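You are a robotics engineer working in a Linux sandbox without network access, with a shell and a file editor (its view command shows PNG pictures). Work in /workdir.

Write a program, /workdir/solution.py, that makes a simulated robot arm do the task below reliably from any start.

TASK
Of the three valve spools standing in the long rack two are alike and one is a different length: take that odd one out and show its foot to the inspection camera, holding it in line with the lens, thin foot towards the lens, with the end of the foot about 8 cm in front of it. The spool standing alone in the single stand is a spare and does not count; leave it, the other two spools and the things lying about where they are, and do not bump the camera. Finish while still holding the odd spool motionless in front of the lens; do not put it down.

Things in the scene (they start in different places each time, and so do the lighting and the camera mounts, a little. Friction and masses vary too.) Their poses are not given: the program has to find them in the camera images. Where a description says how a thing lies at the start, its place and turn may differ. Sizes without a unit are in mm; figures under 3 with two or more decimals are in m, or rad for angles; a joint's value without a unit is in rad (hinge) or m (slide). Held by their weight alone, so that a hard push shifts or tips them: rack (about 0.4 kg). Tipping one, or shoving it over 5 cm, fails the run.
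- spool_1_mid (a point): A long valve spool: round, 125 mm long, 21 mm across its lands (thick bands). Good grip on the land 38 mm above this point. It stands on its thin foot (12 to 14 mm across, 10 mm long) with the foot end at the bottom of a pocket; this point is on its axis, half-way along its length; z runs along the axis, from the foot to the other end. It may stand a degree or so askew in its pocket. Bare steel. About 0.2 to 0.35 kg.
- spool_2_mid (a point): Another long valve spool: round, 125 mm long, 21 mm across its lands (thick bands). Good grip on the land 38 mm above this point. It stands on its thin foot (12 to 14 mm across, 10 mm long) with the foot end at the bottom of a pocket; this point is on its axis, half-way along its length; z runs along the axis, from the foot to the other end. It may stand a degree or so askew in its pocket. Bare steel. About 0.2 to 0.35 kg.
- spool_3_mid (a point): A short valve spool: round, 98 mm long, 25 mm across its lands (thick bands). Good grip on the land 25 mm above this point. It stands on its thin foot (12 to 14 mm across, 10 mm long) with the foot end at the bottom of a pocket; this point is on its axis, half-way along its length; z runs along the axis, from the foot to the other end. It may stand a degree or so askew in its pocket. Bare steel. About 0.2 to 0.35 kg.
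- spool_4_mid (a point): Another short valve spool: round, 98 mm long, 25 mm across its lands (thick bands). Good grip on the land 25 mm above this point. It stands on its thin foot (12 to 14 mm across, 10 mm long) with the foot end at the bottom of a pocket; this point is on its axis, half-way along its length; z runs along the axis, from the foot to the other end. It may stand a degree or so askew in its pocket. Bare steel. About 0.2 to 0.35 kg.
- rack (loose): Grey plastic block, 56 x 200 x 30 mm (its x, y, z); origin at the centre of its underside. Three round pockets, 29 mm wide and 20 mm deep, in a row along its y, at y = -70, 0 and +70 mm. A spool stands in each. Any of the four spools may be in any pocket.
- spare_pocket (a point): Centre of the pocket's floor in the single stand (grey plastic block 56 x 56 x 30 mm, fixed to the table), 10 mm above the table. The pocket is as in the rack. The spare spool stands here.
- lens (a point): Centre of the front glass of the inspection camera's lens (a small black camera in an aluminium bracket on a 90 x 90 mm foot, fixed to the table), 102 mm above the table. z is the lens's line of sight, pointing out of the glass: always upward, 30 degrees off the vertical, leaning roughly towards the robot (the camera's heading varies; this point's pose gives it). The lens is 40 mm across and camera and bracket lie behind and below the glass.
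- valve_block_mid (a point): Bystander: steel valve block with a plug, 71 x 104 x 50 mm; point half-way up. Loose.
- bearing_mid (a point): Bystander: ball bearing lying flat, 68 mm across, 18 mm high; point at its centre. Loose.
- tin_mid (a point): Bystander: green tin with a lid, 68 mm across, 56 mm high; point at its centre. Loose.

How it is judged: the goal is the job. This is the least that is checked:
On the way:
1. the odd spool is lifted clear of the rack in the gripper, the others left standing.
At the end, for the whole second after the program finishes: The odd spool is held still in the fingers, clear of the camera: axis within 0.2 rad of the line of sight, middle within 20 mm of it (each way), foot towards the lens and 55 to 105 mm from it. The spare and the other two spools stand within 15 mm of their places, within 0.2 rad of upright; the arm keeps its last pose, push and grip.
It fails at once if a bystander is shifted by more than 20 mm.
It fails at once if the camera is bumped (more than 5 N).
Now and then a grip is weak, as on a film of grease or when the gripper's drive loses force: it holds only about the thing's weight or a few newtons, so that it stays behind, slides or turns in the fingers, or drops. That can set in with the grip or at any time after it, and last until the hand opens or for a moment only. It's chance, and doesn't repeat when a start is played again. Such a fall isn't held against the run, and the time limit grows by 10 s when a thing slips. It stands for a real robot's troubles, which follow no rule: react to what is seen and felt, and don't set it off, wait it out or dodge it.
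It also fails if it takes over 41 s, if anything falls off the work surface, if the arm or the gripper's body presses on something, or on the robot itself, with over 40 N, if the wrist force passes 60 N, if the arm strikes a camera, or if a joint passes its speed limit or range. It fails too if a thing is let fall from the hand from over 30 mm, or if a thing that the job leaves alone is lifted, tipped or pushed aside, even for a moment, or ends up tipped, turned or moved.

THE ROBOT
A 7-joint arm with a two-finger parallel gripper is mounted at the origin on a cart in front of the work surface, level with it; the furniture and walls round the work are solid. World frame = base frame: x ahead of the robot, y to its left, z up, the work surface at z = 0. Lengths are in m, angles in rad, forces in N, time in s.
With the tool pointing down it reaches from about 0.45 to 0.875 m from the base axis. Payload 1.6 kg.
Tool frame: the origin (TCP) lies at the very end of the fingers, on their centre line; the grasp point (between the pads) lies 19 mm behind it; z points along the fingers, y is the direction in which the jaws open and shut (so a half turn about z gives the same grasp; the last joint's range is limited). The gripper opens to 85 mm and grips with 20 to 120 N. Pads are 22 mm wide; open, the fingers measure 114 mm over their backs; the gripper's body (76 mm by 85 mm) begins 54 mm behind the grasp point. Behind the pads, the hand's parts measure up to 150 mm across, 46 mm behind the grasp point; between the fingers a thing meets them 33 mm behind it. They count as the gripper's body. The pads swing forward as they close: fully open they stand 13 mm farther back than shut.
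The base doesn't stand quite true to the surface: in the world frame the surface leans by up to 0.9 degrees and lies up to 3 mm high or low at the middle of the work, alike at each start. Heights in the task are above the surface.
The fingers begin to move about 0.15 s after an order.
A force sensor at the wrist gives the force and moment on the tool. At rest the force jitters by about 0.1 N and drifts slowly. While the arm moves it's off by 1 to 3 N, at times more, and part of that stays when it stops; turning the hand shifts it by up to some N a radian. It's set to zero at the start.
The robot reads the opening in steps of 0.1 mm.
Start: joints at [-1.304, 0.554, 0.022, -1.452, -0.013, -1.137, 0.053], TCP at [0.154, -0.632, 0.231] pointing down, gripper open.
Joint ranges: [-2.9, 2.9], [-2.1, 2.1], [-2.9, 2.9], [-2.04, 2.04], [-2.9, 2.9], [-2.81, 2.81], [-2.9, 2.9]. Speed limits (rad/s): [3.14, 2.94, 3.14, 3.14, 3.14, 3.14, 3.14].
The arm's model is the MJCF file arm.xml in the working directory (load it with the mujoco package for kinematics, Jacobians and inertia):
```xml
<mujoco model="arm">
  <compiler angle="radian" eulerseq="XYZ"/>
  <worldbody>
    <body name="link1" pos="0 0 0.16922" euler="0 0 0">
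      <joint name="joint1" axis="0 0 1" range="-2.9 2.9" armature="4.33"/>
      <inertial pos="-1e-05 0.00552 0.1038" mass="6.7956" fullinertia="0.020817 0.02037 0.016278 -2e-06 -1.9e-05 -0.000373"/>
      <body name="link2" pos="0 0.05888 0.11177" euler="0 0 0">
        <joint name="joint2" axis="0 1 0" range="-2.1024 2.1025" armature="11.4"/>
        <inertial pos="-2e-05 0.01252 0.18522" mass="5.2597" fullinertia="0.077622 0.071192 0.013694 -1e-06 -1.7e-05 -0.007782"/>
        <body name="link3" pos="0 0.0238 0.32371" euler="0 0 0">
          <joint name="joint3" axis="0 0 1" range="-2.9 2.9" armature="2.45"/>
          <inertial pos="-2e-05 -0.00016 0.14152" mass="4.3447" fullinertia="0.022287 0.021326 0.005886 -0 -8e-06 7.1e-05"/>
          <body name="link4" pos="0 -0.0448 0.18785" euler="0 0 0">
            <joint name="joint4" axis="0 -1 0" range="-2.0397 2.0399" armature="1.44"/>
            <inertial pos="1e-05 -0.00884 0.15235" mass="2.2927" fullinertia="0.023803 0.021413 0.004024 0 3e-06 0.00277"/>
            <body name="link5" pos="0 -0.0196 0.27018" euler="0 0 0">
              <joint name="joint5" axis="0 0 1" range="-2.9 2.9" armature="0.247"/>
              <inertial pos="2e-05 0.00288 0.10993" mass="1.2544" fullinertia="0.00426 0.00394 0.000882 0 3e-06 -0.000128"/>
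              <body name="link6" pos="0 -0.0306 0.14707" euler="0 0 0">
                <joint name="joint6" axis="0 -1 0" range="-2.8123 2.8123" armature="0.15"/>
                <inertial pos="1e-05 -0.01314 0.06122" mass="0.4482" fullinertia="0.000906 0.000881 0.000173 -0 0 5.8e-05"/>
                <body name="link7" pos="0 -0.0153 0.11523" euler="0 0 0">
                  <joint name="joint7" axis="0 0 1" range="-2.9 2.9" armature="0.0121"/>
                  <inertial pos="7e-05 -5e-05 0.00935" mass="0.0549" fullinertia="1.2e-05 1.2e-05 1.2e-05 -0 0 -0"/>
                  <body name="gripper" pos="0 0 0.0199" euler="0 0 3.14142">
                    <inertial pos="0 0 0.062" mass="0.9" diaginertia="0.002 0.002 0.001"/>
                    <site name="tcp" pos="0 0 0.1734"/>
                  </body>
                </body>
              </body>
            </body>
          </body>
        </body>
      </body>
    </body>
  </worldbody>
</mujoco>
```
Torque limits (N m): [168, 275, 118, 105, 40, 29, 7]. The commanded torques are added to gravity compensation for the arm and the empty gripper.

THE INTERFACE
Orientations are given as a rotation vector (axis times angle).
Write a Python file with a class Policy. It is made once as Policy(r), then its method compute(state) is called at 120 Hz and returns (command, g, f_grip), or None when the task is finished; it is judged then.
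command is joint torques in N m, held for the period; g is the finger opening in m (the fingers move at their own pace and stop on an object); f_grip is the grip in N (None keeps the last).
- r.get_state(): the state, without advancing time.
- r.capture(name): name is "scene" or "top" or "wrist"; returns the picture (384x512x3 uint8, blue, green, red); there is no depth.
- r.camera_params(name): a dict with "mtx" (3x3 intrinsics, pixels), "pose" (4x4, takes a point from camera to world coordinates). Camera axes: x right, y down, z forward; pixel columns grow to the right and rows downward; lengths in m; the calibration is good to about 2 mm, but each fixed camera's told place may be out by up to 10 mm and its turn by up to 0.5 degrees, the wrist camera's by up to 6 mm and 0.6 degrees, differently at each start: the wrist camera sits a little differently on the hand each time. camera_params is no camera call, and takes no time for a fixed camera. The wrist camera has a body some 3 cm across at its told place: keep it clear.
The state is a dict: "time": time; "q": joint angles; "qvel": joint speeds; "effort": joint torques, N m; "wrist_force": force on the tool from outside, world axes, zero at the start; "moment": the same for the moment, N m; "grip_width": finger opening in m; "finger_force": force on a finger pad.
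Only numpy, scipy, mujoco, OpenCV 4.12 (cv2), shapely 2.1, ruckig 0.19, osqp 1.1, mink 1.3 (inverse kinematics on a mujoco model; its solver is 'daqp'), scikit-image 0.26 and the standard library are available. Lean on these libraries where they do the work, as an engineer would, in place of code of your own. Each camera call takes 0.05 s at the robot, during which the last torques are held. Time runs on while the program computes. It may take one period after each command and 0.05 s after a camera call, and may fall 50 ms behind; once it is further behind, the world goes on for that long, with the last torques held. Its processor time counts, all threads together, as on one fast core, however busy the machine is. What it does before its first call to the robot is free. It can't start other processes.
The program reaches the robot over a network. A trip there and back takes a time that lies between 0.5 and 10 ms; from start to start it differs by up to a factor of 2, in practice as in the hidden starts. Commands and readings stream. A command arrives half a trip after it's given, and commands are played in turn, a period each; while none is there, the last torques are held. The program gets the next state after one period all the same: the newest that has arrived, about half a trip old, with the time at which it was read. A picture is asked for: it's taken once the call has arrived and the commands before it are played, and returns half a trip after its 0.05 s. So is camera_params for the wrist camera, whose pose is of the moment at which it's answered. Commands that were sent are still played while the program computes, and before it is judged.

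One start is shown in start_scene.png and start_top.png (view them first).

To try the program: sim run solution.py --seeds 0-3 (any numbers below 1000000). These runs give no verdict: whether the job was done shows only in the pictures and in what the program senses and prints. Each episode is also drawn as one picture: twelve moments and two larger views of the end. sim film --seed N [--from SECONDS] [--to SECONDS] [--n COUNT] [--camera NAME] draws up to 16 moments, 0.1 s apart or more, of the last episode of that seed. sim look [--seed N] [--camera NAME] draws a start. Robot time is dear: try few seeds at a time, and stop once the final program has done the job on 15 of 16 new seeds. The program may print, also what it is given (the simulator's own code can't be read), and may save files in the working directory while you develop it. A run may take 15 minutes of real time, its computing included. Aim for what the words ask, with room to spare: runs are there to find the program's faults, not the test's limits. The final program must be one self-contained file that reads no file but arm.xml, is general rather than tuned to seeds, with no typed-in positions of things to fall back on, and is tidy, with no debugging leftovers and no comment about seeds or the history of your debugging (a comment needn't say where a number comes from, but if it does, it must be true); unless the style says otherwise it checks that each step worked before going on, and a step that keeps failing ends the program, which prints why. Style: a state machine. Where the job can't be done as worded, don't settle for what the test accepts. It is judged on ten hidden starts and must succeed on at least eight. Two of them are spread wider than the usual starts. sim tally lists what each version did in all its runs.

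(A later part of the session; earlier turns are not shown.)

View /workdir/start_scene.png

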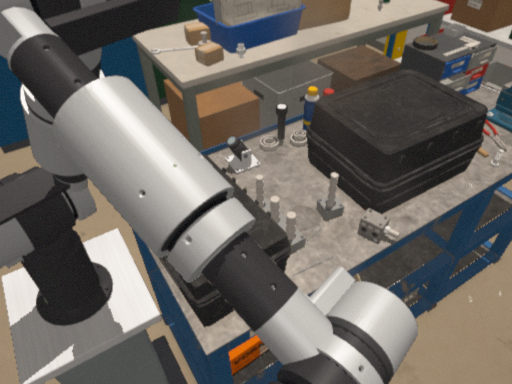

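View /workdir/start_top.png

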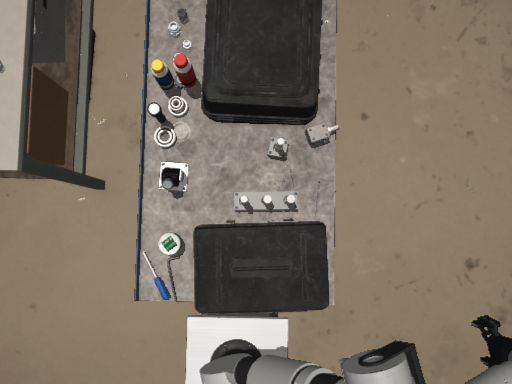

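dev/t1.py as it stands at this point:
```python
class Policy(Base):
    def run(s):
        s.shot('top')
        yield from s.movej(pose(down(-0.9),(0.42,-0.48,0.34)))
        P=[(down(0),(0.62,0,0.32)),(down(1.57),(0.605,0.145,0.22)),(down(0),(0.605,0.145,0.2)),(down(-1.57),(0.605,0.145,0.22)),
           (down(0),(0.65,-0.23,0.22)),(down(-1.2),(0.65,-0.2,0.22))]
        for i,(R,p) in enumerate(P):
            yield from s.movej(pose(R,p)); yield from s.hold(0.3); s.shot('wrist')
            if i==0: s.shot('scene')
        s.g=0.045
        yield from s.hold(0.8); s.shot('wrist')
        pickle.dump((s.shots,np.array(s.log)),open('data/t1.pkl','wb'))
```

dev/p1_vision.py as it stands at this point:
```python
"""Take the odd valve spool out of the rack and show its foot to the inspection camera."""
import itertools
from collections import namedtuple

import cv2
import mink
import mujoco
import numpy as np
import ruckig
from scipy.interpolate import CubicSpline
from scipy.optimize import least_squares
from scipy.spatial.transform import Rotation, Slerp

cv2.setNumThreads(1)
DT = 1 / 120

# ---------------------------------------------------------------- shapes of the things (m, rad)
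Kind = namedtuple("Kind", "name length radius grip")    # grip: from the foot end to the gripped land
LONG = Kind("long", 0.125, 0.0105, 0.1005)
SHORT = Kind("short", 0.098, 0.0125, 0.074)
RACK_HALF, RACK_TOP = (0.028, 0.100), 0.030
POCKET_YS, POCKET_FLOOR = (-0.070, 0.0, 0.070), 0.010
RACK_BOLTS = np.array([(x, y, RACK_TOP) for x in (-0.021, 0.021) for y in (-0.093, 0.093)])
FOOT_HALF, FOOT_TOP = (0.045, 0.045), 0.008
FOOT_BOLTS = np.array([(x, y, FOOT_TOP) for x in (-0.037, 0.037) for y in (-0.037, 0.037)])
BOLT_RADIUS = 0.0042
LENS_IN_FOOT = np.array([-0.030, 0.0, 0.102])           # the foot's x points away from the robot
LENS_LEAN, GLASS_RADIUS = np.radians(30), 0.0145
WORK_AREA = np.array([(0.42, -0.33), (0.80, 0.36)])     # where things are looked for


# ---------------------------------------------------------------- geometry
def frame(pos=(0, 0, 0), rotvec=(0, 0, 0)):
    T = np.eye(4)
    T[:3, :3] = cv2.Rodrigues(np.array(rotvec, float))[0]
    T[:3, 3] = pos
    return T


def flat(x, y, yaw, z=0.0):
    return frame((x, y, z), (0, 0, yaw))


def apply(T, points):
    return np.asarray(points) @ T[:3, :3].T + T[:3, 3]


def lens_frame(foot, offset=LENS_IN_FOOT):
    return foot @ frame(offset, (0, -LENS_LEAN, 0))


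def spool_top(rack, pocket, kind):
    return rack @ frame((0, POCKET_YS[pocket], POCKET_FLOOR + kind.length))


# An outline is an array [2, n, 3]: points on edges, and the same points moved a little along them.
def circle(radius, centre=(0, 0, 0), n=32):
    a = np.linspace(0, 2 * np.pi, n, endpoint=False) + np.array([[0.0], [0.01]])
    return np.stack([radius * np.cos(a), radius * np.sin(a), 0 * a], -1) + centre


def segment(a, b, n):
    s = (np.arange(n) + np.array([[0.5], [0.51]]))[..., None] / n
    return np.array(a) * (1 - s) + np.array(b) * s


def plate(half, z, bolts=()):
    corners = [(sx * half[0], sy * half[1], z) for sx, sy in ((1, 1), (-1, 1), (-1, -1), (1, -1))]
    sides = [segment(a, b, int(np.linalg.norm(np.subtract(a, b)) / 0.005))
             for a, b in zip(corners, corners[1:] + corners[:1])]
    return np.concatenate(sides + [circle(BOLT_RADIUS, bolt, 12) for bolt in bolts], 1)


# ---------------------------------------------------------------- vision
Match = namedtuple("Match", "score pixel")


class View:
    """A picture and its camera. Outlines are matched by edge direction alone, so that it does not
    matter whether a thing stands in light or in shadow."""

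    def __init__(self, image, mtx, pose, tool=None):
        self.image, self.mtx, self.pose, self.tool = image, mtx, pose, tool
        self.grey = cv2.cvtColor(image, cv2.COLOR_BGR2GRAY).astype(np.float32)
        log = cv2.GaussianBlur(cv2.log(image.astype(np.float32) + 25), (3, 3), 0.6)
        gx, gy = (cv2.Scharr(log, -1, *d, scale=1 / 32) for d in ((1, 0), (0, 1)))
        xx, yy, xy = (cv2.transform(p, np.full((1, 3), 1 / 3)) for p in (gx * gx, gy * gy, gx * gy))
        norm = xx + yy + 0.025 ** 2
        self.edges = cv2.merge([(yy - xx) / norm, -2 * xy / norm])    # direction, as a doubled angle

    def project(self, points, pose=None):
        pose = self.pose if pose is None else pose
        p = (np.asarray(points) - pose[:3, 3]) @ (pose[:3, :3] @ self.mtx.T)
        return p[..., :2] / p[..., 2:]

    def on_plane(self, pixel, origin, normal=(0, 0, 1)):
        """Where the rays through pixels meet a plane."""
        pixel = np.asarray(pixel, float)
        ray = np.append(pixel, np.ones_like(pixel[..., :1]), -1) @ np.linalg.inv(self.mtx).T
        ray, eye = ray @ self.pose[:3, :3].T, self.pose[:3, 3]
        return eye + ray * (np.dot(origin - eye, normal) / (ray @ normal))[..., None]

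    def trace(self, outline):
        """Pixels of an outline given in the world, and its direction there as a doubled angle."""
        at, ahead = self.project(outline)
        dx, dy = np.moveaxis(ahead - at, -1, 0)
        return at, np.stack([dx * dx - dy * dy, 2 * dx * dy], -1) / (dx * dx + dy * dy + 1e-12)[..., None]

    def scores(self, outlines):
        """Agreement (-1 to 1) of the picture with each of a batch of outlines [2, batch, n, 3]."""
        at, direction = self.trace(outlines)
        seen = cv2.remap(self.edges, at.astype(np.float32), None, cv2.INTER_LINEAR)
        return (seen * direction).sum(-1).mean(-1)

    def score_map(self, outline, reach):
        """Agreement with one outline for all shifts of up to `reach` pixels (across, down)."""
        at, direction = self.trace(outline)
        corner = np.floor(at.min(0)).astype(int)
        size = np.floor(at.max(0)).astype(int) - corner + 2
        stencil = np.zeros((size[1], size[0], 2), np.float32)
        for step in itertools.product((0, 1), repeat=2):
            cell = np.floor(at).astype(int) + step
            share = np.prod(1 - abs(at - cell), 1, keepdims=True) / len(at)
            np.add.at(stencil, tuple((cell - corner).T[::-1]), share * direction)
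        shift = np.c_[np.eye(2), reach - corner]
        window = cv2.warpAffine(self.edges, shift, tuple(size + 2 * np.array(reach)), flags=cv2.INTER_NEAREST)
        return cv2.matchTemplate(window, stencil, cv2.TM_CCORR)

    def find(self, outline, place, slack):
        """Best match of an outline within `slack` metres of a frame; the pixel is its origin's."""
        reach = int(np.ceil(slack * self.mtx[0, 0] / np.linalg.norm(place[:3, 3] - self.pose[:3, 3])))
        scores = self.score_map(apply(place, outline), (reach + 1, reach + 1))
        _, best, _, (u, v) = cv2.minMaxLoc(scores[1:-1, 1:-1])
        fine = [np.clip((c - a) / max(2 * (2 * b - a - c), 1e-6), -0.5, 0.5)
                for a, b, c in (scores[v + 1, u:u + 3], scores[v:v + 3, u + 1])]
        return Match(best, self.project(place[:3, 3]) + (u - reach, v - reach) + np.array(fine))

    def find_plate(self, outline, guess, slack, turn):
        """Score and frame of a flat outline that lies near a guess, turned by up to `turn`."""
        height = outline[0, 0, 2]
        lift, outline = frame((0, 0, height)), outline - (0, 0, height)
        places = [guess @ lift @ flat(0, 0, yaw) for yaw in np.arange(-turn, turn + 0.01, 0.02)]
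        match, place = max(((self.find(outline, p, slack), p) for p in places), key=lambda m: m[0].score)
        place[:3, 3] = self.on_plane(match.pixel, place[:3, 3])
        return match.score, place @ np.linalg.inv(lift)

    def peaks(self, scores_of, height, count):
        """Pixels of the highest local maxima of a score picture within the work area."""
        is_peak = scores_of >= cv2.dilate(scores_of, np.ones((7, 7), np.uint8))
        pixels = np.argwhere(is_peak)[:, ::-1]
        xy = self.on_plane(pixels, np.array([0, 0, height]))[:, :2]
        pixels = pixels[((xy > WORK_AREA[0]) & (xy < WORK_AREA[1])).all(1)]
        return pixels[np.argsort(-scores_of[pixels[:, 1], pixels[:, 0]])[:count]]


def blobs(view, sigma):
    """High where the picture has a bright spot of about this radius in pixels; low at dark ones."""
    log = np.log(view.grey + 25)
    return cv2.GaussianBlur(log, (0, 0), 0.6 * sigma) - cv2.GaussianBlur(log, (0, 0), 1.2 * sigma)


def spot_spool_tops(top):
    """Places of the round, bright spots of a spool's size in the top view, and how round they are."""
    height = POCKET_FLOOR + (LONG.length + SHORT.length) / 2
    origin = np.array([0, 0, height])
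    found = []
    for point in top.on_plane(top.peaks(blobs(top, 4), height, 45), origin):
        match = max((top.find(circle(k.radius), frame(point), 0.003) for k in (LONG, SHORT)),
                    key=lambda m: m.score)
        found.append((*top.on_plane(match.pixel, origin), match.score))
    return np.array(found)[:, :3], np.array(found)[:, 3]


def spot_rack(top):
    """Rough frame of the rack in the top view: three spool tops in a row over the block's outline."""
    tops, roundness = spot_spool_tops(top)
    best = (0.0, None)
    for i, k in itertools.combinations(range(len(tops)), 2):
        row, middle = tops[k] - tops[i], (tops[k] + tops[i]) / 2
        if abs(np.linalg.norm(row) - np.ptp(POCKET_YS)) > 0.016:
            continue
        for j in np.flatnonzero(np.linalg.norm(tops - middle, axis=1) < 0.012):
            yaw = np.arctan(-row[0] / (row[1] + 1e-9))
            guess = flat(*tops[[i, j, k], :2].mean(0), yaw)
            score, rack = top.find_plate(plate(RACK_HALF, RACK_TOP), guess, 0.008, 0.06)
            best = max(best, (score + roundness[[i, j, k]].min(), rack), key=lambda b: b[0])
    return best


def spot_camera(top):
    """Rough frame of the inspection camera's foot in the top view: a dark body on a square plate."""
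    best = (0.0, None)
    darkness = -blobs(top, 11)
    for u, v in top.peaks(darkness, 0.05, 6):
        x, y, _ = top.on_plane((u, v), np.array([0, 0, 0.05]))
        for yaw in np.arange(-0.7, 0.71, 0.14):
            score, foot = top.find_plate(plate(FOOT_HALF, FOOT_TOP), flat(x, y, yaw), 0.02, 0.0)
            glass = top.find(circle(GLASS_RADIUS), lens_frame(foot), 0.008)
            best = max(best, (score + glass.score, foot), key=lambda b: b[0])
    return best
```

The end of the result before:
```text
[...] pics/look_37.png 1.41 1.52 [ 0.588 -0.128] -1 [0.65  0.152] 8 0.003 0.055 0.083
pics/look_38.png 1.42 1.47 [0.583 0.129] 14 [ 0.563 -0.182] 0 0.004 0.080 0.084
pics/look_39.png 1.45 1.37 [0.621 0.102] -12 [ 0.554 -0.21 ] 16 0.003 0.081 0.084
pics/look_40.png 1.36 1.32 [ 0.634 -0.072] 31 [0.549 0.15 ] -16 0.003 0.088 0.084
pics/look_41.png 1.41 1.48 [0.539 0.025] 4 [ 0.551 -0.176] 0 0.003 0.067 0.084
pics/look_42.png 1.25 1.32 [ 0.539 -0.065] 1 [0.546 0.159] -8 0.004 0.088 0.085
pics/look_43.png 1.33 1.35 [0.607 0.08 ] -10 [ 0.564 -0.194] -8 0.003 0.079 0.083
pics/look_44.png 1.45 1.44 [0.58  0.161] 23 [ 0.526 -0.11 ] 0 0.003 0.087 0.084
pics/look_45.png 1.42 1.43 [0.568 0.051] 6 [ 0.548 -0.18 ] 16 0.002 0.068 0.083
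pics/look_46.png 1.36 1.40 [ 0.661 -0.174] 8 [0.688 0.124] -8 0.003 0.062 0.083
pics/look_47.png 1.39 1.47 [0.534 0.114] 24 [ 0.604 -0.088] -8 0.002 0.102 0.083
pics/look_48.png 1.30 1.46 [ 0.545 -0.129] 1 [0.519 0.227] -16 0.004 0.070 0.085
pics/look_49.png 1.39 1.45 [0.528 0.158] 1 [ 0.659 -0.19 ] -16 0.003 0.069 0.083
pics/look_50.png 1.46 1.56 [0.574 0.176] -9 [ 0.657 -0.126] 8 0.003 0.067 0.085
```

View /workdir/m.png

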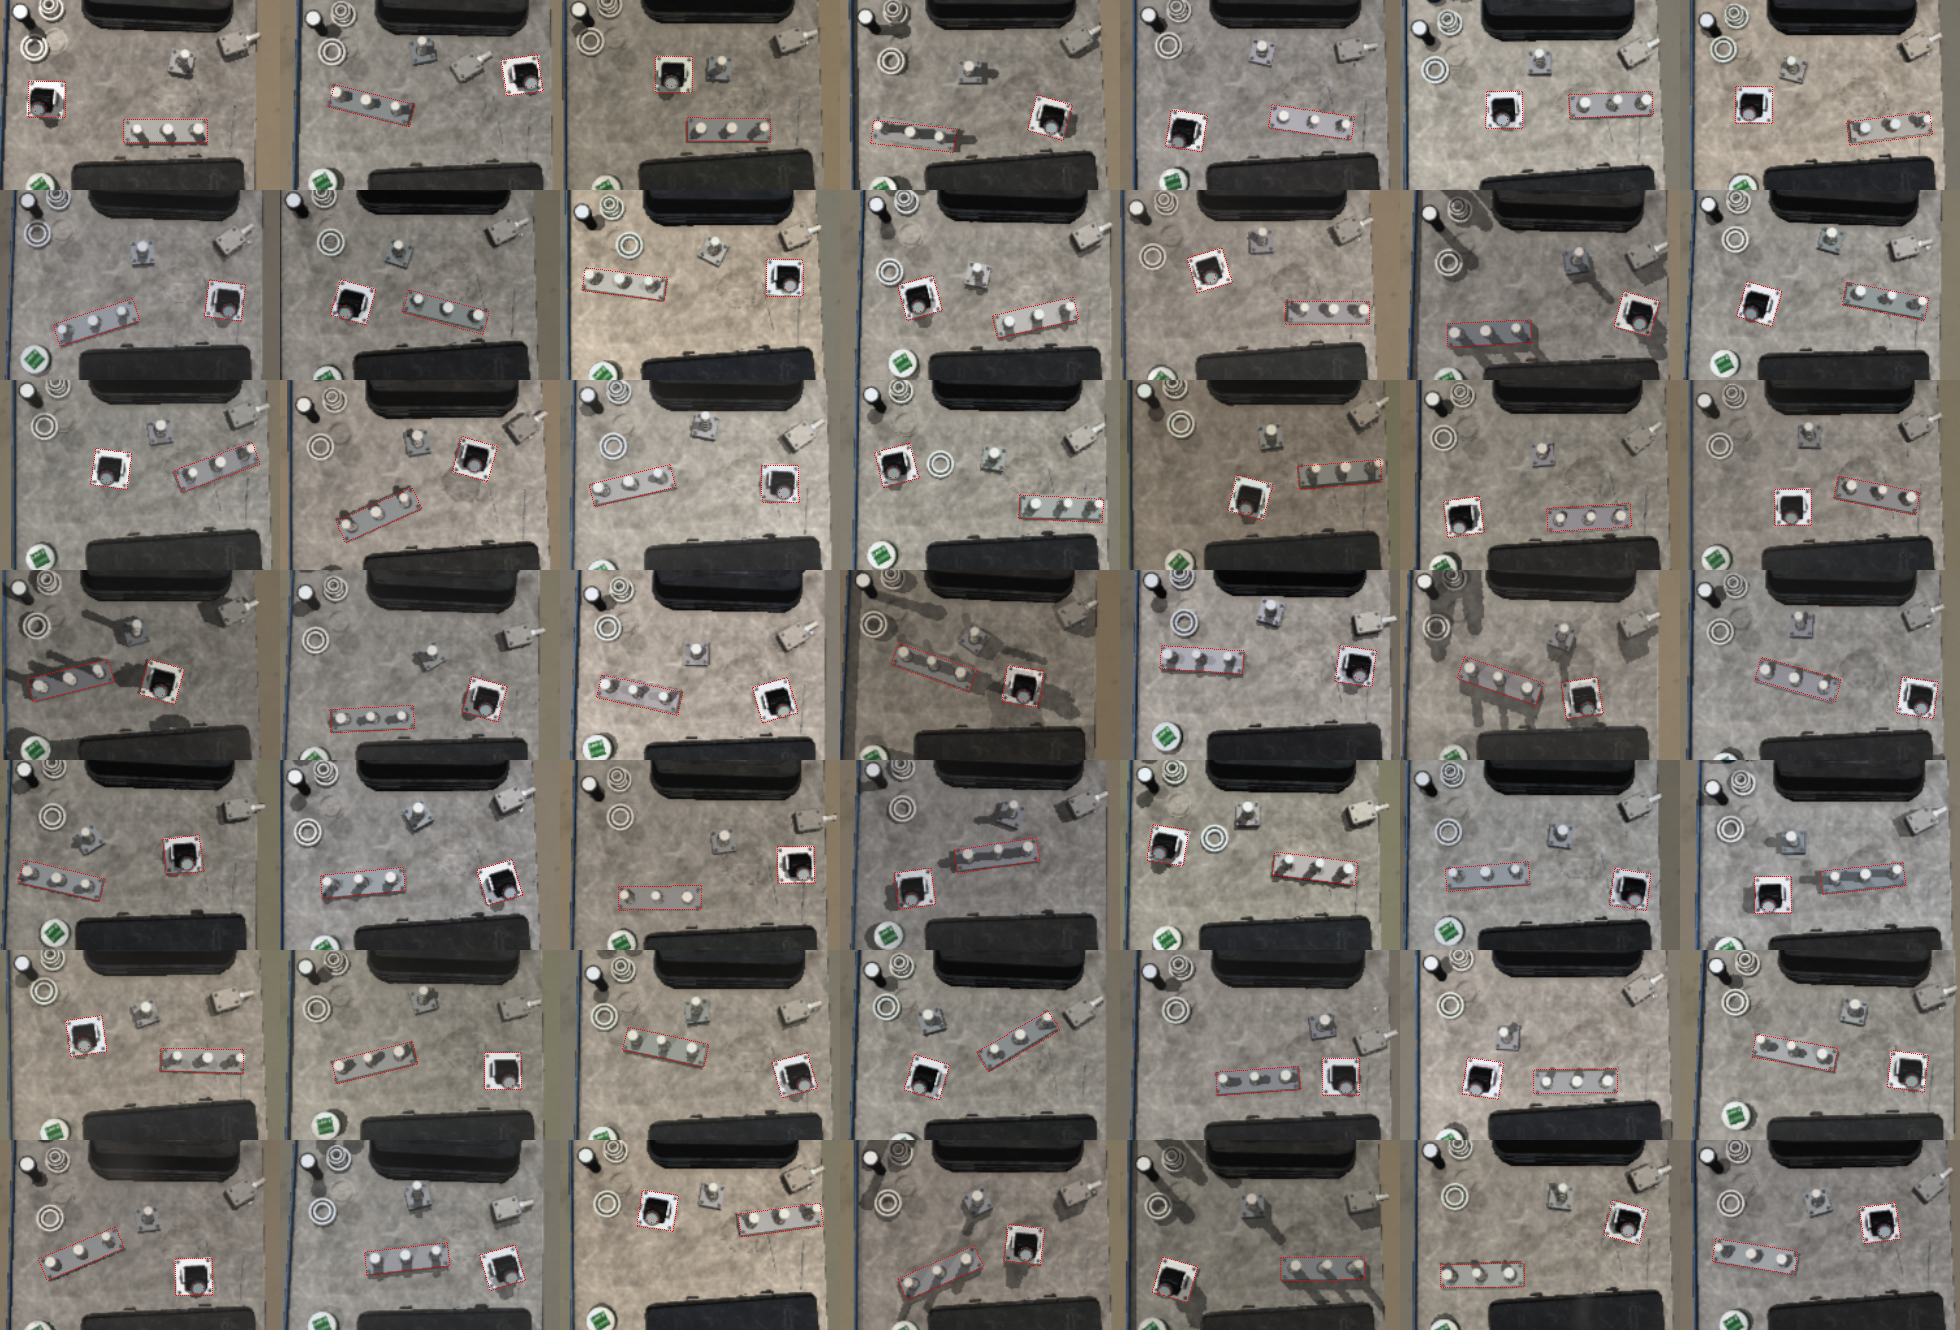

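```bash
cd /workdir; cat > dev/p2_scene.py <<'E'


def spot_spare(top, rack):
    """Rough place of the single stand in the top view: a spool top over a small square block."""
    best = (0.0, None)
    tops, roundness = spot_spool_tops(top)
    off_rack = (abs(apply(np.linalg.inv(rack), tops))[:, :2] > np.add(RACK_HALF, 0.015)).any(1)
    for i in np.argsort(-roundness * off_rack)[:4]:
        for yaw in np.arange(-0.75, 0.76, 0.15):
            score, stand = top.find_plate(plate(STAND_HALF, RACK_TOP), flat(*tops[i, :2], yaw), 0.008, 0.0)
            best = max(best, (score + roundness[i], stand), key=lambda b: b[0])
    return best


class Scene:
    """Least-squares estimate of the things, the surface and the wrist camera's true mount, from the
    round marks (bolts, spool tops, lens glass) seen in all wrist views so far."""

    SPREAD = dict(mount=[0.003] * 3 + [0.005] * 3, surface=[0.002, 0.008, 0.008], rack=[0.1, 0.1, 1],
                  foot=[0.1, 0.1, 1], lens=[0.003, 0.001, 0.001], tops=[0.003] * 6)

    def __init__(self, told_mount, rack, foot):
        self.told_mount, self.rough_rack, self.rough_foot = told_mount, rack, foot
        self.kinds = None
        self.marks = []
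        self.spread = np.concatenate(list(self.SPREAD.values()))
        self._set(np.zeros(len(self.spread)))

    def _set(self, x):
        self.x = x
        cuts = np.cumsum([len(s) for s in self.SPREAD.values()])[:-1]
        mount, surface, rack, foot, lens, tops = np.split(x * self.spread, cuts)
        middle = np.append(WORK_AREA.mean(0), 0)
        self.surface = frame(middle + (0, 0, surface[0]), (*surface[1:], 0)) @ frame(-middle)
        self.mount = self.told_mount @ frame(mount[:3], mount[3:])
        self.rack = self.surface @ self.rough_rack @ flat(*rack)
        self.foot = self.surface @ self.rough_foot @ flat(*foot)
        self.lens = lens_frame(self.foot, LENS_IN_FOOT + lens)
        self.points = dict(rack=apply(self.rack, RACK_BOLTS), foot=apply(self.foot, FOOT_BOLTS),
                           lens=self.lens[None, :3, 3])
        if self.kinds:
            heights = [POCKET_FLOOR + kind.length for kind in self.kinds]
            self.points["top"] = apply(self.rack, np.c_[np.zeros(3), POCKET_YS, heights]
                                       + np.c_[tops.reshape(3, 2), np.zeros(3)])

    def _residuals(self, x):
        self._set(x)
        errors = [view.project(self.points[name][indices], view.tool @ self.mount) - pixels
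                  for view, name, indices, pixels in self.marks]
        return np.append(np.concatenate(errors).ravel() / 0.7, x)

    def solve(self):
        """Refit, and return the typical pixel error."""
        fit = least_squares(self._residuals, self.x, loss="soft_l1", f_scale=2, ftol=1e-3, max_nfev=12)
        return 0.7 * np.median(abs(self._residuals(fit.x)[:-len(fit.x)]))

    def note(self, view, name, matches):
        """Keep the good ones among matches, a dict by the mark's index, and say how many they are."""
        good = [i for i, match in matches.items() if match.score > 0.45]
        if good:
            self.marks.append((view, name, good, np.array([matches[i].pixel for i in good])))
        return len(good)

    def note_plate(self, view, name, half, bolts):
        """Find the rack or the camera's foot by its outline and note its bolts; None if not seen."""
        score, place = view.find_plate(plate(half, bolts[0, 2], bolts), getattr(self, name), 0.035, 0.14)
        matches = {i: view.find(circle(BOLT_RADIUS), place @ frame(bolt), 0.003) for i, bolt in enumerate(bolts)}
        return place if score > 0.3 and self.note(view, name, matches) >= 2 else None

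    def note_camera(self, view):
        foot = self.note_plate(view, "foot", FOOT_HALF, FOOT_BOLTS)
        return foot is not None and self.note(
            view, "lens", {0: view.find(circle(GLASS_RADIUS), lens_frame(foot), 0.007)}) > 0

    def match_spools(self, view):
        """Note the rack, and match each pocket with the top of either kind of spool."""
        rack = self.note_plate(view, "rack", RACK_HALF, RACK_BOLTS)
        if rack is None:
            return None
        return {(i, kind): view.find(circle(kind.radius), spool_top(rack, i, kind), 0.004)
                for i in range(3) for kind in (LONG, SHORT)}
E
sed -i 's/^POCKET_YS, /STAND_HALF = (0.028, 0.028)\nPOCKET_YS, /' dev/p1_vision.py
cat > dev/test_ba.py <<'E'
exec(open('dev/p1_vision.py').read()+open('dev/p2_scene.py').read())
import pickle,time
np.set_printoptions(precision=4,suppress=True,linewidth=200)
S,L=pickle.load(open('data/t1.pkl','rb'))
V=[View(s['im'],s['K'],s['pose'],s['tcp']) for s in S]
_,rack=spot_rack(V[0]);_,foot=spot_camera(V[0]); print(spot_spare(V[0],rack))
sc=Scene(np.linalg.inv(V[1].tool)@V[1].pose,rack,foot)
sc.kinds=[LONG,SHORT,SHORT]
for i in (1,6,7):
    t=time.time();print(sc.note_camera(V[i]),time.time()-t)
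for i in (1,3,4,5):
    t=time.time();m=sc.match_spools(V[i]);print([round(m[k].score,2) for k in m],time.time()-t)
    sc.note(V[i],'top',{j:m[j,sc.kinds[j]] for j in range(3)})
t=time.time();print(sc.solve(),time.time()-t); print(sc.x*sc.spread); print(sc.mount)
for view,name,ind,pix in sc.marks: print(V.index(view),name,ind,(view.project(sc.points[name][ind],view.tool@sc.mount)-pix).round(1).ravel())
for i in (6,7):
    V[i].pose=V[i].tool@sc.mount
    print([round(V[i].find(circle(r),sc.lens,0.004).score,2) for r in np.arange(.012,.0161,.0005)])
    print([round(V[i].find(circle(r),sc.foot@frame(FOOT_BOLTS[3]),0.004).score,2) for r in np.arange(.003,.0056,.0005)])
print([round(V[3].find(circle(r),sc.rack@frame(RACK_BOLTS[3]),0.015).score,2) for r in np.arange(.003,.0056,.0005)])
E
python dev/test_ba.py
```

```text
(np.float64(1.31423819065094), array([[1.    , 0.    , 0.    , 0.7398],
       [0.    , 1.    , 0.    , 0.0054],
       [0.    , 0.    , 1.    , 0.    ],
       [0.    , 0.    , 0.    , 1.    ]]))
True 0.029099225997924805
True 0.03902888298034668
True 0.03958463668823242
[0.9, 0.36, 0.11, 0.92, 0.15, 0.91] 0.039839982986450195
[0.6, 0.18, 0.19, 0.65, 0.95, 0.9] 0.05834341049194336
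[0.64, 0.19, 0.18, 0.63, 0.12, 0.9] 0.06449151039123535
[0.76, 0.63, 0.12, 0.68, 0.29, 0.93] 0.05979108810424805
0.1160720666201911 0.0642707347869873
[-0.0037 -0.0036 -0.0018  0.0034  0.0084  0.0063 -0.0004  0.0066  0.0009 -0.0025  0.0055  0.0046 -0.0034  0.0011 -0.0016 -0.0044  0.0001  0.0004  0.0004  0.0003  0.0005  0.0004  0.0005  0.0001]
[[-0.0029 -0.9616 -0.2745  0.0732]
 [ 1.     -0.0053  0.0079 -0.0098]
 [-0.009  -0.2745  0.9615 -0.1435]
 [ 0.      0.      0.      1.    ]]
1 foot [1, 2, 3] [ 0.1 -0.1  0.3  0.1  0.1 -0. ]
1 lens [0] [-0.1  0.4]
6 foot [0, 1, 2, 3] [-0.6 -0.1  0.   0.   0.2 -0.   0.   0.1]
6 lens [0] [-0.2 -0.1]
7 foot [0, 2, 3] [ 0.1 -0.1 -0.1  0.2  0.1  0.3]
7 lens [0] [-0.3 -0.4]
1 rack [0, 2, 3] [-0.4  0.1  0.1  0.2  0.1  0.1]
1 top [0, 1, 2] [-0.1 -0.1  0.2  0.1  0.  -0. ]
3 rack [0, 1, 2, 3] [ 0.1 -0.  -0.1 -0.1 -0.1 -0.3  0.3 -0.1]
3 top [0, 1, 2] [-0.2  0.4 -0.1 -0.2  0.3 -0.2]
4 rack [2, 3] [-0.1 -0.2  0.1  0.1]
4 top [0, 1, 2] [ 0.1  0.4 -0.2 -0.2  0.3  0.2]
5 rack [0, 1, 2, 3] [-0.1 -0.3 -0.1 -0.2  0.  -0.1  0.1 -0. ]
5 top [0, 1, 2] [-0.4  0.1  0.1 -0.3  0.1  0.1]
[0.64, 0.88, 0.96, 0.97, 0.97, 0.92, 0.81, 0.79, 0.74]
[0.88, 0.93, 0.95, 0.95, 0.91, 0.76]
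[0.61, 0.89, 0.97, 0.99, 0.99, 0.96, 0.86, 0.83, 0.79]
[0.85, 0.91, 0.94, 0.94, 0.9, 0.71]
[0.44, 0.53, 0.71, 0.84, 0.86, 0.76]
```

```bash
cd /workdir; sed -i 's/np.array(\[-0.030, 0.0, 0.102\]) /np.array([-0.0345, 0.0, 0.102])/; s/np.radians(30), 0.0145/np.radians(30), 0.0135/' dev/p1_vision.py
cat > dev/p3_arm.py <<'E'


# ---------------------------------------------------------------- clearance
def hand_boxes(opening, mount):
    """The hand as boxes (centres, half sizes) in the tool frame, for y >= 0; the other half mirrors it."""
    gap, (cx, _, cz) = opening / 2, mount[:3, 3]
    low, high = np.array([
        [(-0.012, gap, -0.040), (0.012, gap + 0.015, 0.0)],                  # finger tip
        [(-0.014, gap, -0.070), (0.014, gap + 0.032, -0.040)],               # knuckle
        [(-0.020, -gap, -0.090), (0.020, gap + 0.004, -0.052)],              # inner links
        [(-0.014, -0.07, -0.125), (0.014, 0.070, -0.070)],                   # outer links
        [(-0.038, -0.043, -0.190), (0.038, 0.043, -0.073)],                  # body
        [(0.0, -0.026, cz - 0.03), (cx + 0.021, 0.026, cz + 0.02)],          # camera
        [(-0.050, -0.060, -0.360), (0.050, 0.060, -0.190)],                  # wrist
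    ]).transpose(1, 0, 2)
    return (low + high) / 2, (high - low) / 2


def balls(points, radius):
    return np.c_[points, np.full(len(points), radius)]


def rod(a, b, radius):
    return balls(np.linspace(a, b, 2 + int(np.linalg.norm(np.subtract(a, b)) / 0.012)), radius)


def walls(place, half, height, step=0.02):
    """Points on the sides and top rim of an upright box."""
    corners = np.array([(1, 1), (-1, 1), (-1, -1), (1, -1), (1, 1)]) * half
    rim = np.concatenate([np.linspace(a, b, 2 + int(np.linalg.norm(a - b) / step))
                          for a, b in zip(corners, corners[1:])])
    return balls(apply(place, [(*xy, z) for z in np.arange(height, 0, -2 * step) for xy in rim]), 0.0)


def clearance(tools, boxes, obstacles):
    """Least distance between the hand and the obstacles (balls), for each of a batch of tool frames."""
    near = np.linalg.norm(obstacles[:, None, :2] - tools[None, :, :2, 3], axis=2).min(1) < 0.3
    obstacles = obstacles[near].astype(np.float32)
    local = ((obstacles[None, :, :3] - tools[:, None, :3, 3]) @ tools[:, :3, :3]).astype(np.float32)
    x, y, z = local[..., 0], abs(local[..., 1]), local[..., 2]
    least = np.ones(len(tools))
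    for centre, half in zip(*(b.astype(np.float32) for b in boxes)):
        a, b, c = (abs(p - centre[i]) - half[i] for i, p in enumerate((x, y, z)))
        outside = np.sqrt(np.maximum(a, 0) ** 2 + np.maximum(b, 0) ** 2 + np.maximum(c, 0) ** 2)
        inside = np.minimum(np.maximum(np.maximum(a, b), c), 0)
        least = np.minimum(least, (outside + inside - obstacles[:, 3]).min(1, initial=1.0))
    return least


# ---------------------------------------------------------------- arm
class Arm:
    """Kinematics, joint paths and the joint servo."""

    KP = np.array([3000, 6000, 1300, 1100, 170, 120, 16.0])
    KD = np.array([220, 460, 95, 85, 11, 8, 0.6])
    DRY = np.array([3.5, 4.0, 1.6, 1.5, 0.6, 0.33, 0.10])
    VISCOUS = np.array([2.0, 1.5, 0.8, 0.5, 0.3, 0.3, 0.13])
    MAX_INTEGRAL = np.array([10, 12, 6, 6, 2.5, 2.5, 0.6])
    MAX_TORQUE = np.array([100, 150, 70, 60, 25, 18, 5])
    SPEED = np.array([1.2, 1.0, 1.2, 1.3, 1.6, 1.6, 2.0])
    ACCELERATION = np.array([2.5, 2.0, 2.5, 3.0, 4.5, 4.5, 6.0])

    def __init__(self):
        self.model = mujoco.MjModel.from_xml_path("arm.xml")
        self.model.opt.gravity[:] = 0       # the robot adds gravity compensation itself
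        self.data = mujoco.MjData(self.model)
        self.configuration = mink.Configuration(self.model)
        self.reach_task = mink.FrameTask("tcp", "site", 1.0, 0.5, lm_damping=1e-3)
        self.posture_task = mink.PostureTask(self.model, cost=[0, 0, 0.01, 0, 0.003, 0, 0])
        self.posture_task.set_target(np.zeros(7))
        self.limits = [mink.ConfigurationLimit(self.model, min_distance_from_limits=0.06)]
        self.integral = np.zeros(7)

    def tool(self, q):
        self.data.qpos[:] = q
        mujoco.mj_kinematics(self.model, self.data)
        T = frame(self.data.site_xpos[0])
        T[:3, :3] = self.data.site_xmat[0].reshape(3, 3)
        return T

    def joints(self, tool, q):
        """Joint angles near q that put the tool at a frame, or None if it is out of reach."""
        self.configuration.update(q)
        self.reach_task.set_target(mink.SE3.from_matrix(tool))
        for _ in range(25):
            step = mink.solve_ik(self.configuration, [self.reach_task, self.posture_task], 1.0, "daqp",
                                 damping=1e-5, limits=self.limits)
            size = abs(step).max()
            self.configuration.integrate_inplace(step, min(1.0, 0.4 / (size + 1e-9)))
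            if size < 1e-3:
                break
        error = self.reach_task.compute_error(self.configuration)
        reached = np.linalg.norm(error[:3]) < 7e-4 and np.linalg.norm(error[3:]) < 5e-3
        return self.configuration.q if reached else None

    def line(self, q, goal):
        """Joint knots that take the tool straight to a frame, or None if it leaves the arm's reach."""
        start = self.tool(q)
        turn = Slerp([0, 1], Rotation.from_matrix([start[:3, :3], goal[:3, :3]]))
        count = 3 + int(np.linalg.norm(goal[:3, 3] - start[:3, 3]) / 0.03)
        knots = [q]
        for s in np.linspace(0, 1, count)[1:]:
            knots.append(self.joints(frame(start[:3, 3] * (1 - s) + goal[:3, 3] * s, turn(s).as_rotvec()), knots[-1]))
            if knots[-1] is None:
                return None
        return knots

    def motion(self, knots, speed, stop):
        """Set-points (q, qvel, qacc) along a spline through knots, with the tool no faster than `speed`.
        Brakes to a halt as soon as stop() is true."""
        path = CubicSpline(np.linspace(0, 1, len(knots)), knots)
        steep = abs(path(np.linspace(0, 1, 9), 1)).max(0) + 1e-6
        length = np.linalg.norm(self.tool(knots[-1])[:3, 3] - self.tool(knots[0])[:3, 3]) + 1e-6
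        acceleration = min((self.ACCELERATION / steep).min(), 1.5 / length, 100.0)
        timer, order, now = ruckig.Ruckig(1, DT), ruckig.InputParameter(1), ruckig.OutputParameter(1)
        order.target_position = [1.0]
        order.max_velocity = [min((self.SPEED / steep).min(), speed / length, 10.0)]
        order.max_acceleration, order.max_jerk = [acceleration], [7 * acceleration]
        working = True
        while working:
            if order.control_interface == ruckig.ControlInterface.Position and stop():
                order.control_interface = ruckig.ControlInterface.Velocity
                order.max_acceleration, order.max_jerk = [2 * acceleration], [40 * acceleration]
            working = timer.update(order, now) == ruckig.Result.Working
            now.pass_to_input(order)
            s, v, a = now.new_position[0], now.new_velocity[0], now.new_acceleration[0]
            yield path(s), path(s, 1) * v, path(s, 1) * a + path(s, 2) * v * v

    def torque(self, state, q, qvel, qacc):
        self.data.qpos[:], self.data.qvel[:], self.data.qacc[:] = q, qvel, qacc
        mujoco.mj_inverse(self.model, self.data)
        spring = self.KP * (q - state["q"])
        self.integral = np.clip(self.integral + 5 * DT * spring, -self.MAX_INTEGRAL, self.MAX_INTEGRAL)
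        friction = self.DRY * np.tanh(qvel / 0.02) + self.VISCOUS * qvel
        torque = self.data.qfrc_inverse + friction + spring + self.integral + self.KD * (qvel - state["qvel"])
        return np.clip(torque, -self.MAX_TORQUE, self.MAX_TORQUE)

    def load_torque(self, q, mass):
        """Torques that carry a mass at the tool."""
        self.tool(q)
        mujoco.mj_comPos(self.model, self.data)
        jacobian = np.zeros((3, 7))
        mujoco.mj_jacSite(self.model, self.data, jacobian, None, 0)
        return jacobian[2] * 9.81 * mass
E
cat > dev/t2.py <<'E'

import pickle
np.set_printoptions(precision=4,suppress=True,linewidth=200)
FURNITURE=[((0.315, -0.055), (0.145, 0.205), 0.155), ((0.96, -0.04), (0.20, 0.175), 0.21)]
def hold(kind,slant,slide=0,side=0):
    # spool frame (origin foot end, z to top) in tool
    return frame((side,0,-0.019))@frame(rotvec=(0,slant,0))@frame(rotvec=(np.pi,0,0))@frame((0,0,-kind.grip-slide))
class Policy:
    def __init__(s,r):
        s.r=r; s.arm=Arm(); s.state=r.get_state(); s.q=s.state['q']; s.g=0.085; s.f=None; s.gen=s.run(); s.shots=[]; s.log=[]; s.mass=0; s.scene=None
    def compute(s,st):
        s.state=st; t=next(s.gen,None)
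        if t is None:
            pickle.dump((s.shots,np.array(s.log)),open('data/t2_%d.pkl'%(s.shots[0]['im'].sum()%10000),'wb')); return None
        s.log.append(np.r_[st['time'],s.q,st['q'],st['wrist_force'],st['moment'],st['grip_width'],st['finger_force']])
        return t+s.arm.load_torque(st['q'],s.mass),s.g,s.f
    def wait(s,T):
        for i in range(int(T/DT)): yield s.arm.torque(s.state,s.q,np.zeros(7),np.zeros(7))
    def go(s,knots,speed=0.7):
        for q,v,a in s.arm.motion(knots,speed,lambda:False):
            s.q=q; yield s.arm.torque(s.state,q,v,a)
        yield from s.wait(0.12)
        s.arm.integral*=0
        yield np.zeros(7)
    def look(s,name='wrist'):
        im=s.r.capture(name); p=s.r.camera_params(name); tool=s.arm.tool(s.r.get_state()['q'])
        s.shots.append(dict(name=name,im=im,K=p['mtx'],pose=p['pose'],tcp=tool,t=s.state['time'],w=s.state['grip_width']))
        return View(im,p['mtx'],tool@s.scene.mount if name=='wrist' else p['pose'],tool)
    def run(s):
        top=s.look('top'); _,rack=spot_rack(top); _,foot=spot_camera(top); _,spare=spot_spare(top,rack)
        sc=s.scene=Scene(np.linalg.inv(top.tool)@s.r.camera_params('wrist')['pose'],rack,foot)
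        flip=frame(rotvec=(np.pi,0,0))
        def mj(T): return s.go([s.q,s.arm.joints(T,s.q)])
        yield from mj(foot@frame((-0.05,0,0.24))@flip)
        print(sc.note_camera(s.look()))
        M=[]
        for yaw,off in ((0,0.02),(np.pi/2,0.04)):
            yield from mj(rack@flat(0,0,yaw)@frame((off,0,0.24))@flip)
            v=s.look(); M.append((v,sc.match_spools(v)))
        pats=[[odd if i==j else oth for i in range(3)] for odd,oth in ((LONG,SHORT),(SHORT,LONG)) for j in range(3)]
        scores=[sum(m[i,k].score for v,m in M for i,k in enumerate(p)) for p in pats]; print(np.array(scores))
        b=int(np.argmax(scores)); sc.kinds=pats[b]; j=b%3; kind=sc.kinds[j]
        for v,m in M: sc.note(v,'top',{i:m[i,k] for i,k in enumerate(sc.kinds)})
        print(sc.solve(),j,kind,(sc.x*sc.spread)[:9],sc.lens[:3,3])
        obs=np.concatenate([walls(flat(*c,0),h,z) for c,h,z in FURNITURE]+[rod(p*[1,1,0],p-(0,0,0.004),sc.kinds[i].radius) for i,p in enumerate(sc.points['top']) if i!=j]+
            [rod(spare[:3,3],spare[:3,3]+(0,0,kind.length+0.006),0.025),rod(sc.foot[:3,3]+(0,0,0.04),sc.lens[:3,3]-(0,0,.02),0.04)])
        sp=frame(sc.points['top'][j]-(0,0,kind.length)); show=sc.lens@frame((0,0,0.08))
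        C=[(th,ps) for th in np.radians([20,25,30,35,40,45]) if s.arm.joints(show@np.linalg.inv(hold(kind,th-0.06)),s.q) is not None for ps in np.radians(np.arange(-110,111,10))]
        tools=np.array([sp@flat(0,0,ps)@np.linalg.inv(hold(kind,th)) for th,ps in C])
        cl=clearance(tools,hand_boxes(0.045,sc.mount),obs)
        cost=np.array([-min(c,0.02)+0.01*abs(th-0.52)+0.001*abs(ps) for c,(th,ps) in zip(cl,C)])
        for i in np.argsort(cost):
            up=frame((0,0,0.065))
            if all(s.arm.joints(frame((0,0,h))@tools[i],s.q) is not None for h in (0,0.17)): break
        th,ps=C[i]; print(np.degrees(C[i]),cl[i],np.degrees(C[0]))
        s.g=0.045
        yield from mj(up@tools[i])
        v=s.look(); m=v.find(circle(kind.radius),frame(sc.points['top'][j]),0.005); print(m.score,m.pixel-v.project(sc.points['top'][j]))
        sc.note(v,'top',{j:m}); print(sc.note_plate(v,'rack',RACK_HALF,RACK_BOLTS) is not None); print(sc.solve(),sc.points['top'][j]-sp[:3,3],(sc.x*sc.spread)[:9])
        g=frame(sc.points['top'][j]-(0,0,kind.length))@flat(0,0,ps)@np.linalg.inv(hold(kind,th))
        yield from s.go(s.arm.line(s.q,g),0.1)
        s.look(); s.g=0; s.f=80
        yield from s.wait(0.9); yield np.zeros(7); s.look(); print(s.state)
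        s.mass=0.27
        yield from s.go(s.arm.line(s.q,frame((0,0,0.035))@g),0.1); s.look(); print(s.state)
        yield from s.go(s.arm.line(s.q,frame((0,0,0.165))@g),0.3); s.look(); s.look('scene')
        yield from mj(sc.lens@frame((0,0,0.08))@np.linalg.inv(hold(kind,th))); s.look(); s.look('scene'); print(s.state)
        s.shots[0].update(mount=sc.mount,kind=kind.name,slant=th,lens=sc.lens,top=sc.points['top'][j])
E
cat dev/p1_vision.py dev/p2_scene.py dev/p3_arm.py dev/t2.py > dev/run.py; sim run dev/run.py --seeds 0-2; ls data
```

```text
seed 0: ran (12.62 s, 0.64 s of it while the program computed)
  peaks (forces smoothed over 0.04 s; joint_speed as a share of its limit): {'wrist_N': 5.38, 'joint_speed': 0.61}
  printed:
    True
    [4.5571 2.3256 2.7217 1.4526 3.6841 3.288 ]
    0.15946016113257144 0 Kind(name='long', length=0.125, radius=0.0105, grip=0.1005) [-0.0018 -0.0029 -0.0016  0.0056  0.0025  0.0013 -0.0004  0.0044  0.0023] [ 0.639  -0.2345  0.1005]
    [30. 40.] 0.021833069622516632 [  20. -110.]
    0.5820398330688477 [ 0.3862 -0.826 ]
    False
    0.177012930340986 [0.0001 0.0001 0.1246] [-0.002  -0.0029 -0.0012  0.0062  0.0028  0.0007 -0.0008  0.004   0.002 ]
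    {'time': 8.1083, 'q': array([ 0.2796,  0.8542, -0.0117, -1.402 , -0.2042, -1.3733, -0.3387]), 'qvel': array([ 0.0002, -0.0011,  0.0004,  0.0003, -0.0023, -0.0017,  0.0002]), 'effort': array([ -0.4354, -50.6175,  -3.1727,   9.8858,  -0.8116,  -0.9593,   0.0089]), 'wrist_force': array([-3.0937, -3.6233,  6.0056]), 'moment': array([-0.1147,  0.0626,  0.0735]), 'finger_force': 77.26561033578037, 'grip_width': 0.01782}
    {'time': 8.8417, 'q': array([ 0.2797,  0.8131, -0.0117, -1.3866, -0.2045, -1.4281, -0.3469]), 'qvel': array([-0.0006,  0.0013, -0.0042,  0.0009, -0.0009, -0.0002,  0.0013]), 'effort': array([ -0.5053, -51.1258,  -3.3621,  10.9599,  -1.1232,  -1.3205,   0.0098]), 'wrist_force': array([-4.0121, -4.0134, -0.799 ]), 'moment': array([ 0.2167, -0.2563,  0.053 ]), 'finger_force': 77.54348368924184, 'grip_width': 0.01782}
    {'time': 11.2167, 'q': array([-0.379 ,  0.4718, -0.0002, -1.5727,  0.0031, -1.101 , -0.524 ]), 'qvel': array([-0.0008,  0.0006,  0.0012,  0.0004,  0.0007,  0.0005,  0.0009]), 'effort': array([ -0.2228, -38.1841,  -1.6933,  13.3999,  -0.6203,   0.0164,  -0.0457]), 'wrist_force': array([-4.2869, -2.201 , -2.8005]), 'moment': array([-0.085 ,  0.1731,  0.0429]), 'finger_force': 77.63051419580734, 'grip_width': 0.01782}
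seed 1: ran (12.64 s, 0.54 s of it while the program computed)
  peaks (forces smoothed over 0.04 s; joint_speed as a share of its limit): {'wrist_N': 6.2, 'joint_speed': 0.61}
  printed:
    True
    [4.4812 2.1349 2.9411 1.6348 3.9811 3.1749]
    0.2618045081607221 0 Kind(name='long', length=0.125, radius=0.0105, grip=0.1005) [ 0.0031 -0.0031 -0.0013  0.0027  0.0031  0.0001 -0.0002  0.0017  0.001 ] [0.6127 0.0579 0.1019]
    [ 30. -10.] 0.017840463668107986 [  20. -110.]
    0.799954891204834 [ 3.4596 -4.6651]
    False
    0.17028347703011093 [-0.     -0.0014  0.1221] [ 0.0028 -0.003  -0.0011  0.0043  0.0029 -0.001  -0.002   0.0071 -0.0003]
    {'time': 8.3667, 'q': array([-0.2167,  0.7968, -0.001 , -1.513 , -0.0213, -1.3556, -0.034 ]), 'qvel': array([-0.0012, -0.0001, -0.001 , -0.0024, -0.0006, -0.0034, -0.002 ]), 'effort': array([ -0.3564, -47.7917,  -2.5136,   9.2832,  -0.4909,  -1.0168,  -0.0342]), 'wrist_force': array([2.8731, 3.5289, 4.753 ]), 'moment': array([ 0.3906, -0.1603, -0.1011]), 'finger_force': 76.12555610608645, 'grip_width': 0.01782}
    {'time': 9.1, 'q': array([-0.2168,  0.7526, -0.001 , -1.4984, -0.0213, -1.4139, -0.034 ]), 'qvel': array([ 0.0013,  0.0014,  0.0008, -0.0015,  0.    ,  0.0006, -0.0002]), 'effort': array([ -0.3159, -47.9794,  -2.7415,  10.3612,  -0.6559,  -1.3957,   0.0279]), 'wrist_force': array([ 1.4541,  2.4174, -4.1721]), 'moment': array([-0.0499, -0.55  ,  0.029 ]), 'finger_force': 77.18747693782674, 'grip_width': 0.017712}
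    {'time': 11.2333, 'q': array([ 0.1642,  0.3371,  0.0002, -1.7816,  0.0072, -1.0223,  0.2037]), 'qvel': array([-0.0017, -0.0005, -0.0001, -0.0008, -0.0005, -0.0011, -0.0017]), 'effort': array([ -0.2569, -30.9295,  -1.3325,  12.7609,  -0.6224,   0.022 ,   0.0863]), 'wrist_force': array([ 0.9359,  2.6731, -2.8003]), 'moment': array([0.0107, 0.046 , 0.049 ]), 'finger_force': 77.40571638590154, 'grip_width': 0.017712}
seed 2: ran (12.72 s, 0.57 s of it while the program computed)
  peaks (forces smoothed over 0.04 s; joint_speed as a share of its limit): {'wrist_N': 5.75, 'joint_speed': 0.61}
  printed:
    True
    [4.486  1.7201 3.6941 2.1638 4.9298 2.9558]
    0.3673191518577994 1 Kind(name='short', length=0.098, radius=0.0125, grip=0.074) [-0.0023 -0.0042 -0.0013  0.0038 -0.0021  0.0001 -0.      0.0001  0.0004] [ 0.5139 -0.1584  0.102 ]
    [ 35. -10.] 0.004584385082125664 [  25. -110.]
    0.6779441833496094 [ 0.5651 -3.9195]
    True
    0.23654312142747358 [ 0.0006 -0.0011  0.0973] [-0.0014 -0.0036 -0.0025  0.0046 -0.0029  0.     -0.0009  0.002  -0.0014]
    {'time': 8.3167, 'q': array([ 0.2307,  0.8687,  0.0125, -1.444 ,  0.2275, -1.4029,  0.3123]), 'qvel': array([-0.0026, -0.0008, -0.0019, -0.0019,  0.0026,  0.001 ,  0.0005]), 'effort': array([ -0.5102, -50.3408,  -2.202 ,   9.0369,  -0.0924,  -1.1238,   0.0289]), 'wrist_force': array([1.0187, 1.9067, 5.2639]), 'moment': array([ 0.2296, -0.0623, -0.1183]), 'finger_force': 77.95442503391314, 'grip_width': 0.022356}
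    {'time': 9.0417, 'q': array([ 0.2307,  0.8228,  0.0122, -1.4358,  0.2275, -1.4554,  0.3212]), 'qvel': array([ 0.0012,  0.0012, -0.0034, -0.001 , -0.0021, -0.0009,  0.0011]), 'effort': array([ -0.452 , -50.6917,  -2.2745,   9.9837,   0.043 ,  -1.593 ,  -0.0588]), 'wrist_force': array([ 0.1815,  0.6163, -3.1347]), 'moment': array([-0.1342, -0.6491,  0.0148]), 'finger_force': 78.31351867464946, 'grip_width': 0.022356}
    {'time': 11.3167, 'q': array([-0.2491,  0.2953,  0.0004, -1.9114,  0.0048, -1.0219,  0.0146]), 'qvel': array([-0.0005,  0.0001, -0.0018,  0.0002,  0.0031,  0.0019, -0.0008]), 'effort': array([ -0.2135, -27.6692,  -1.2001,  11.9525,  -0.5991,  -0.2608,  -0.0647]), 'wrist_force': array([-0.1406,  0.8448, -2.5959]), 'moment': array([-0.0373, -0.0604, -0.0081]), 'finger_force': 78.33809001337698, 'grip_width': 0.022356}
seed 0 drawn, picture: /workdir/pics/film_5_0.png
seed 1 drawn, picture: /workdir/pics/film_5_1.png
seed 2 drawn, picture: /workdir/pics/film_5_2.png
3 run
t1.pkl
t2_3479.pkl
t2_3760.pkl
t2_8762.pkl
```

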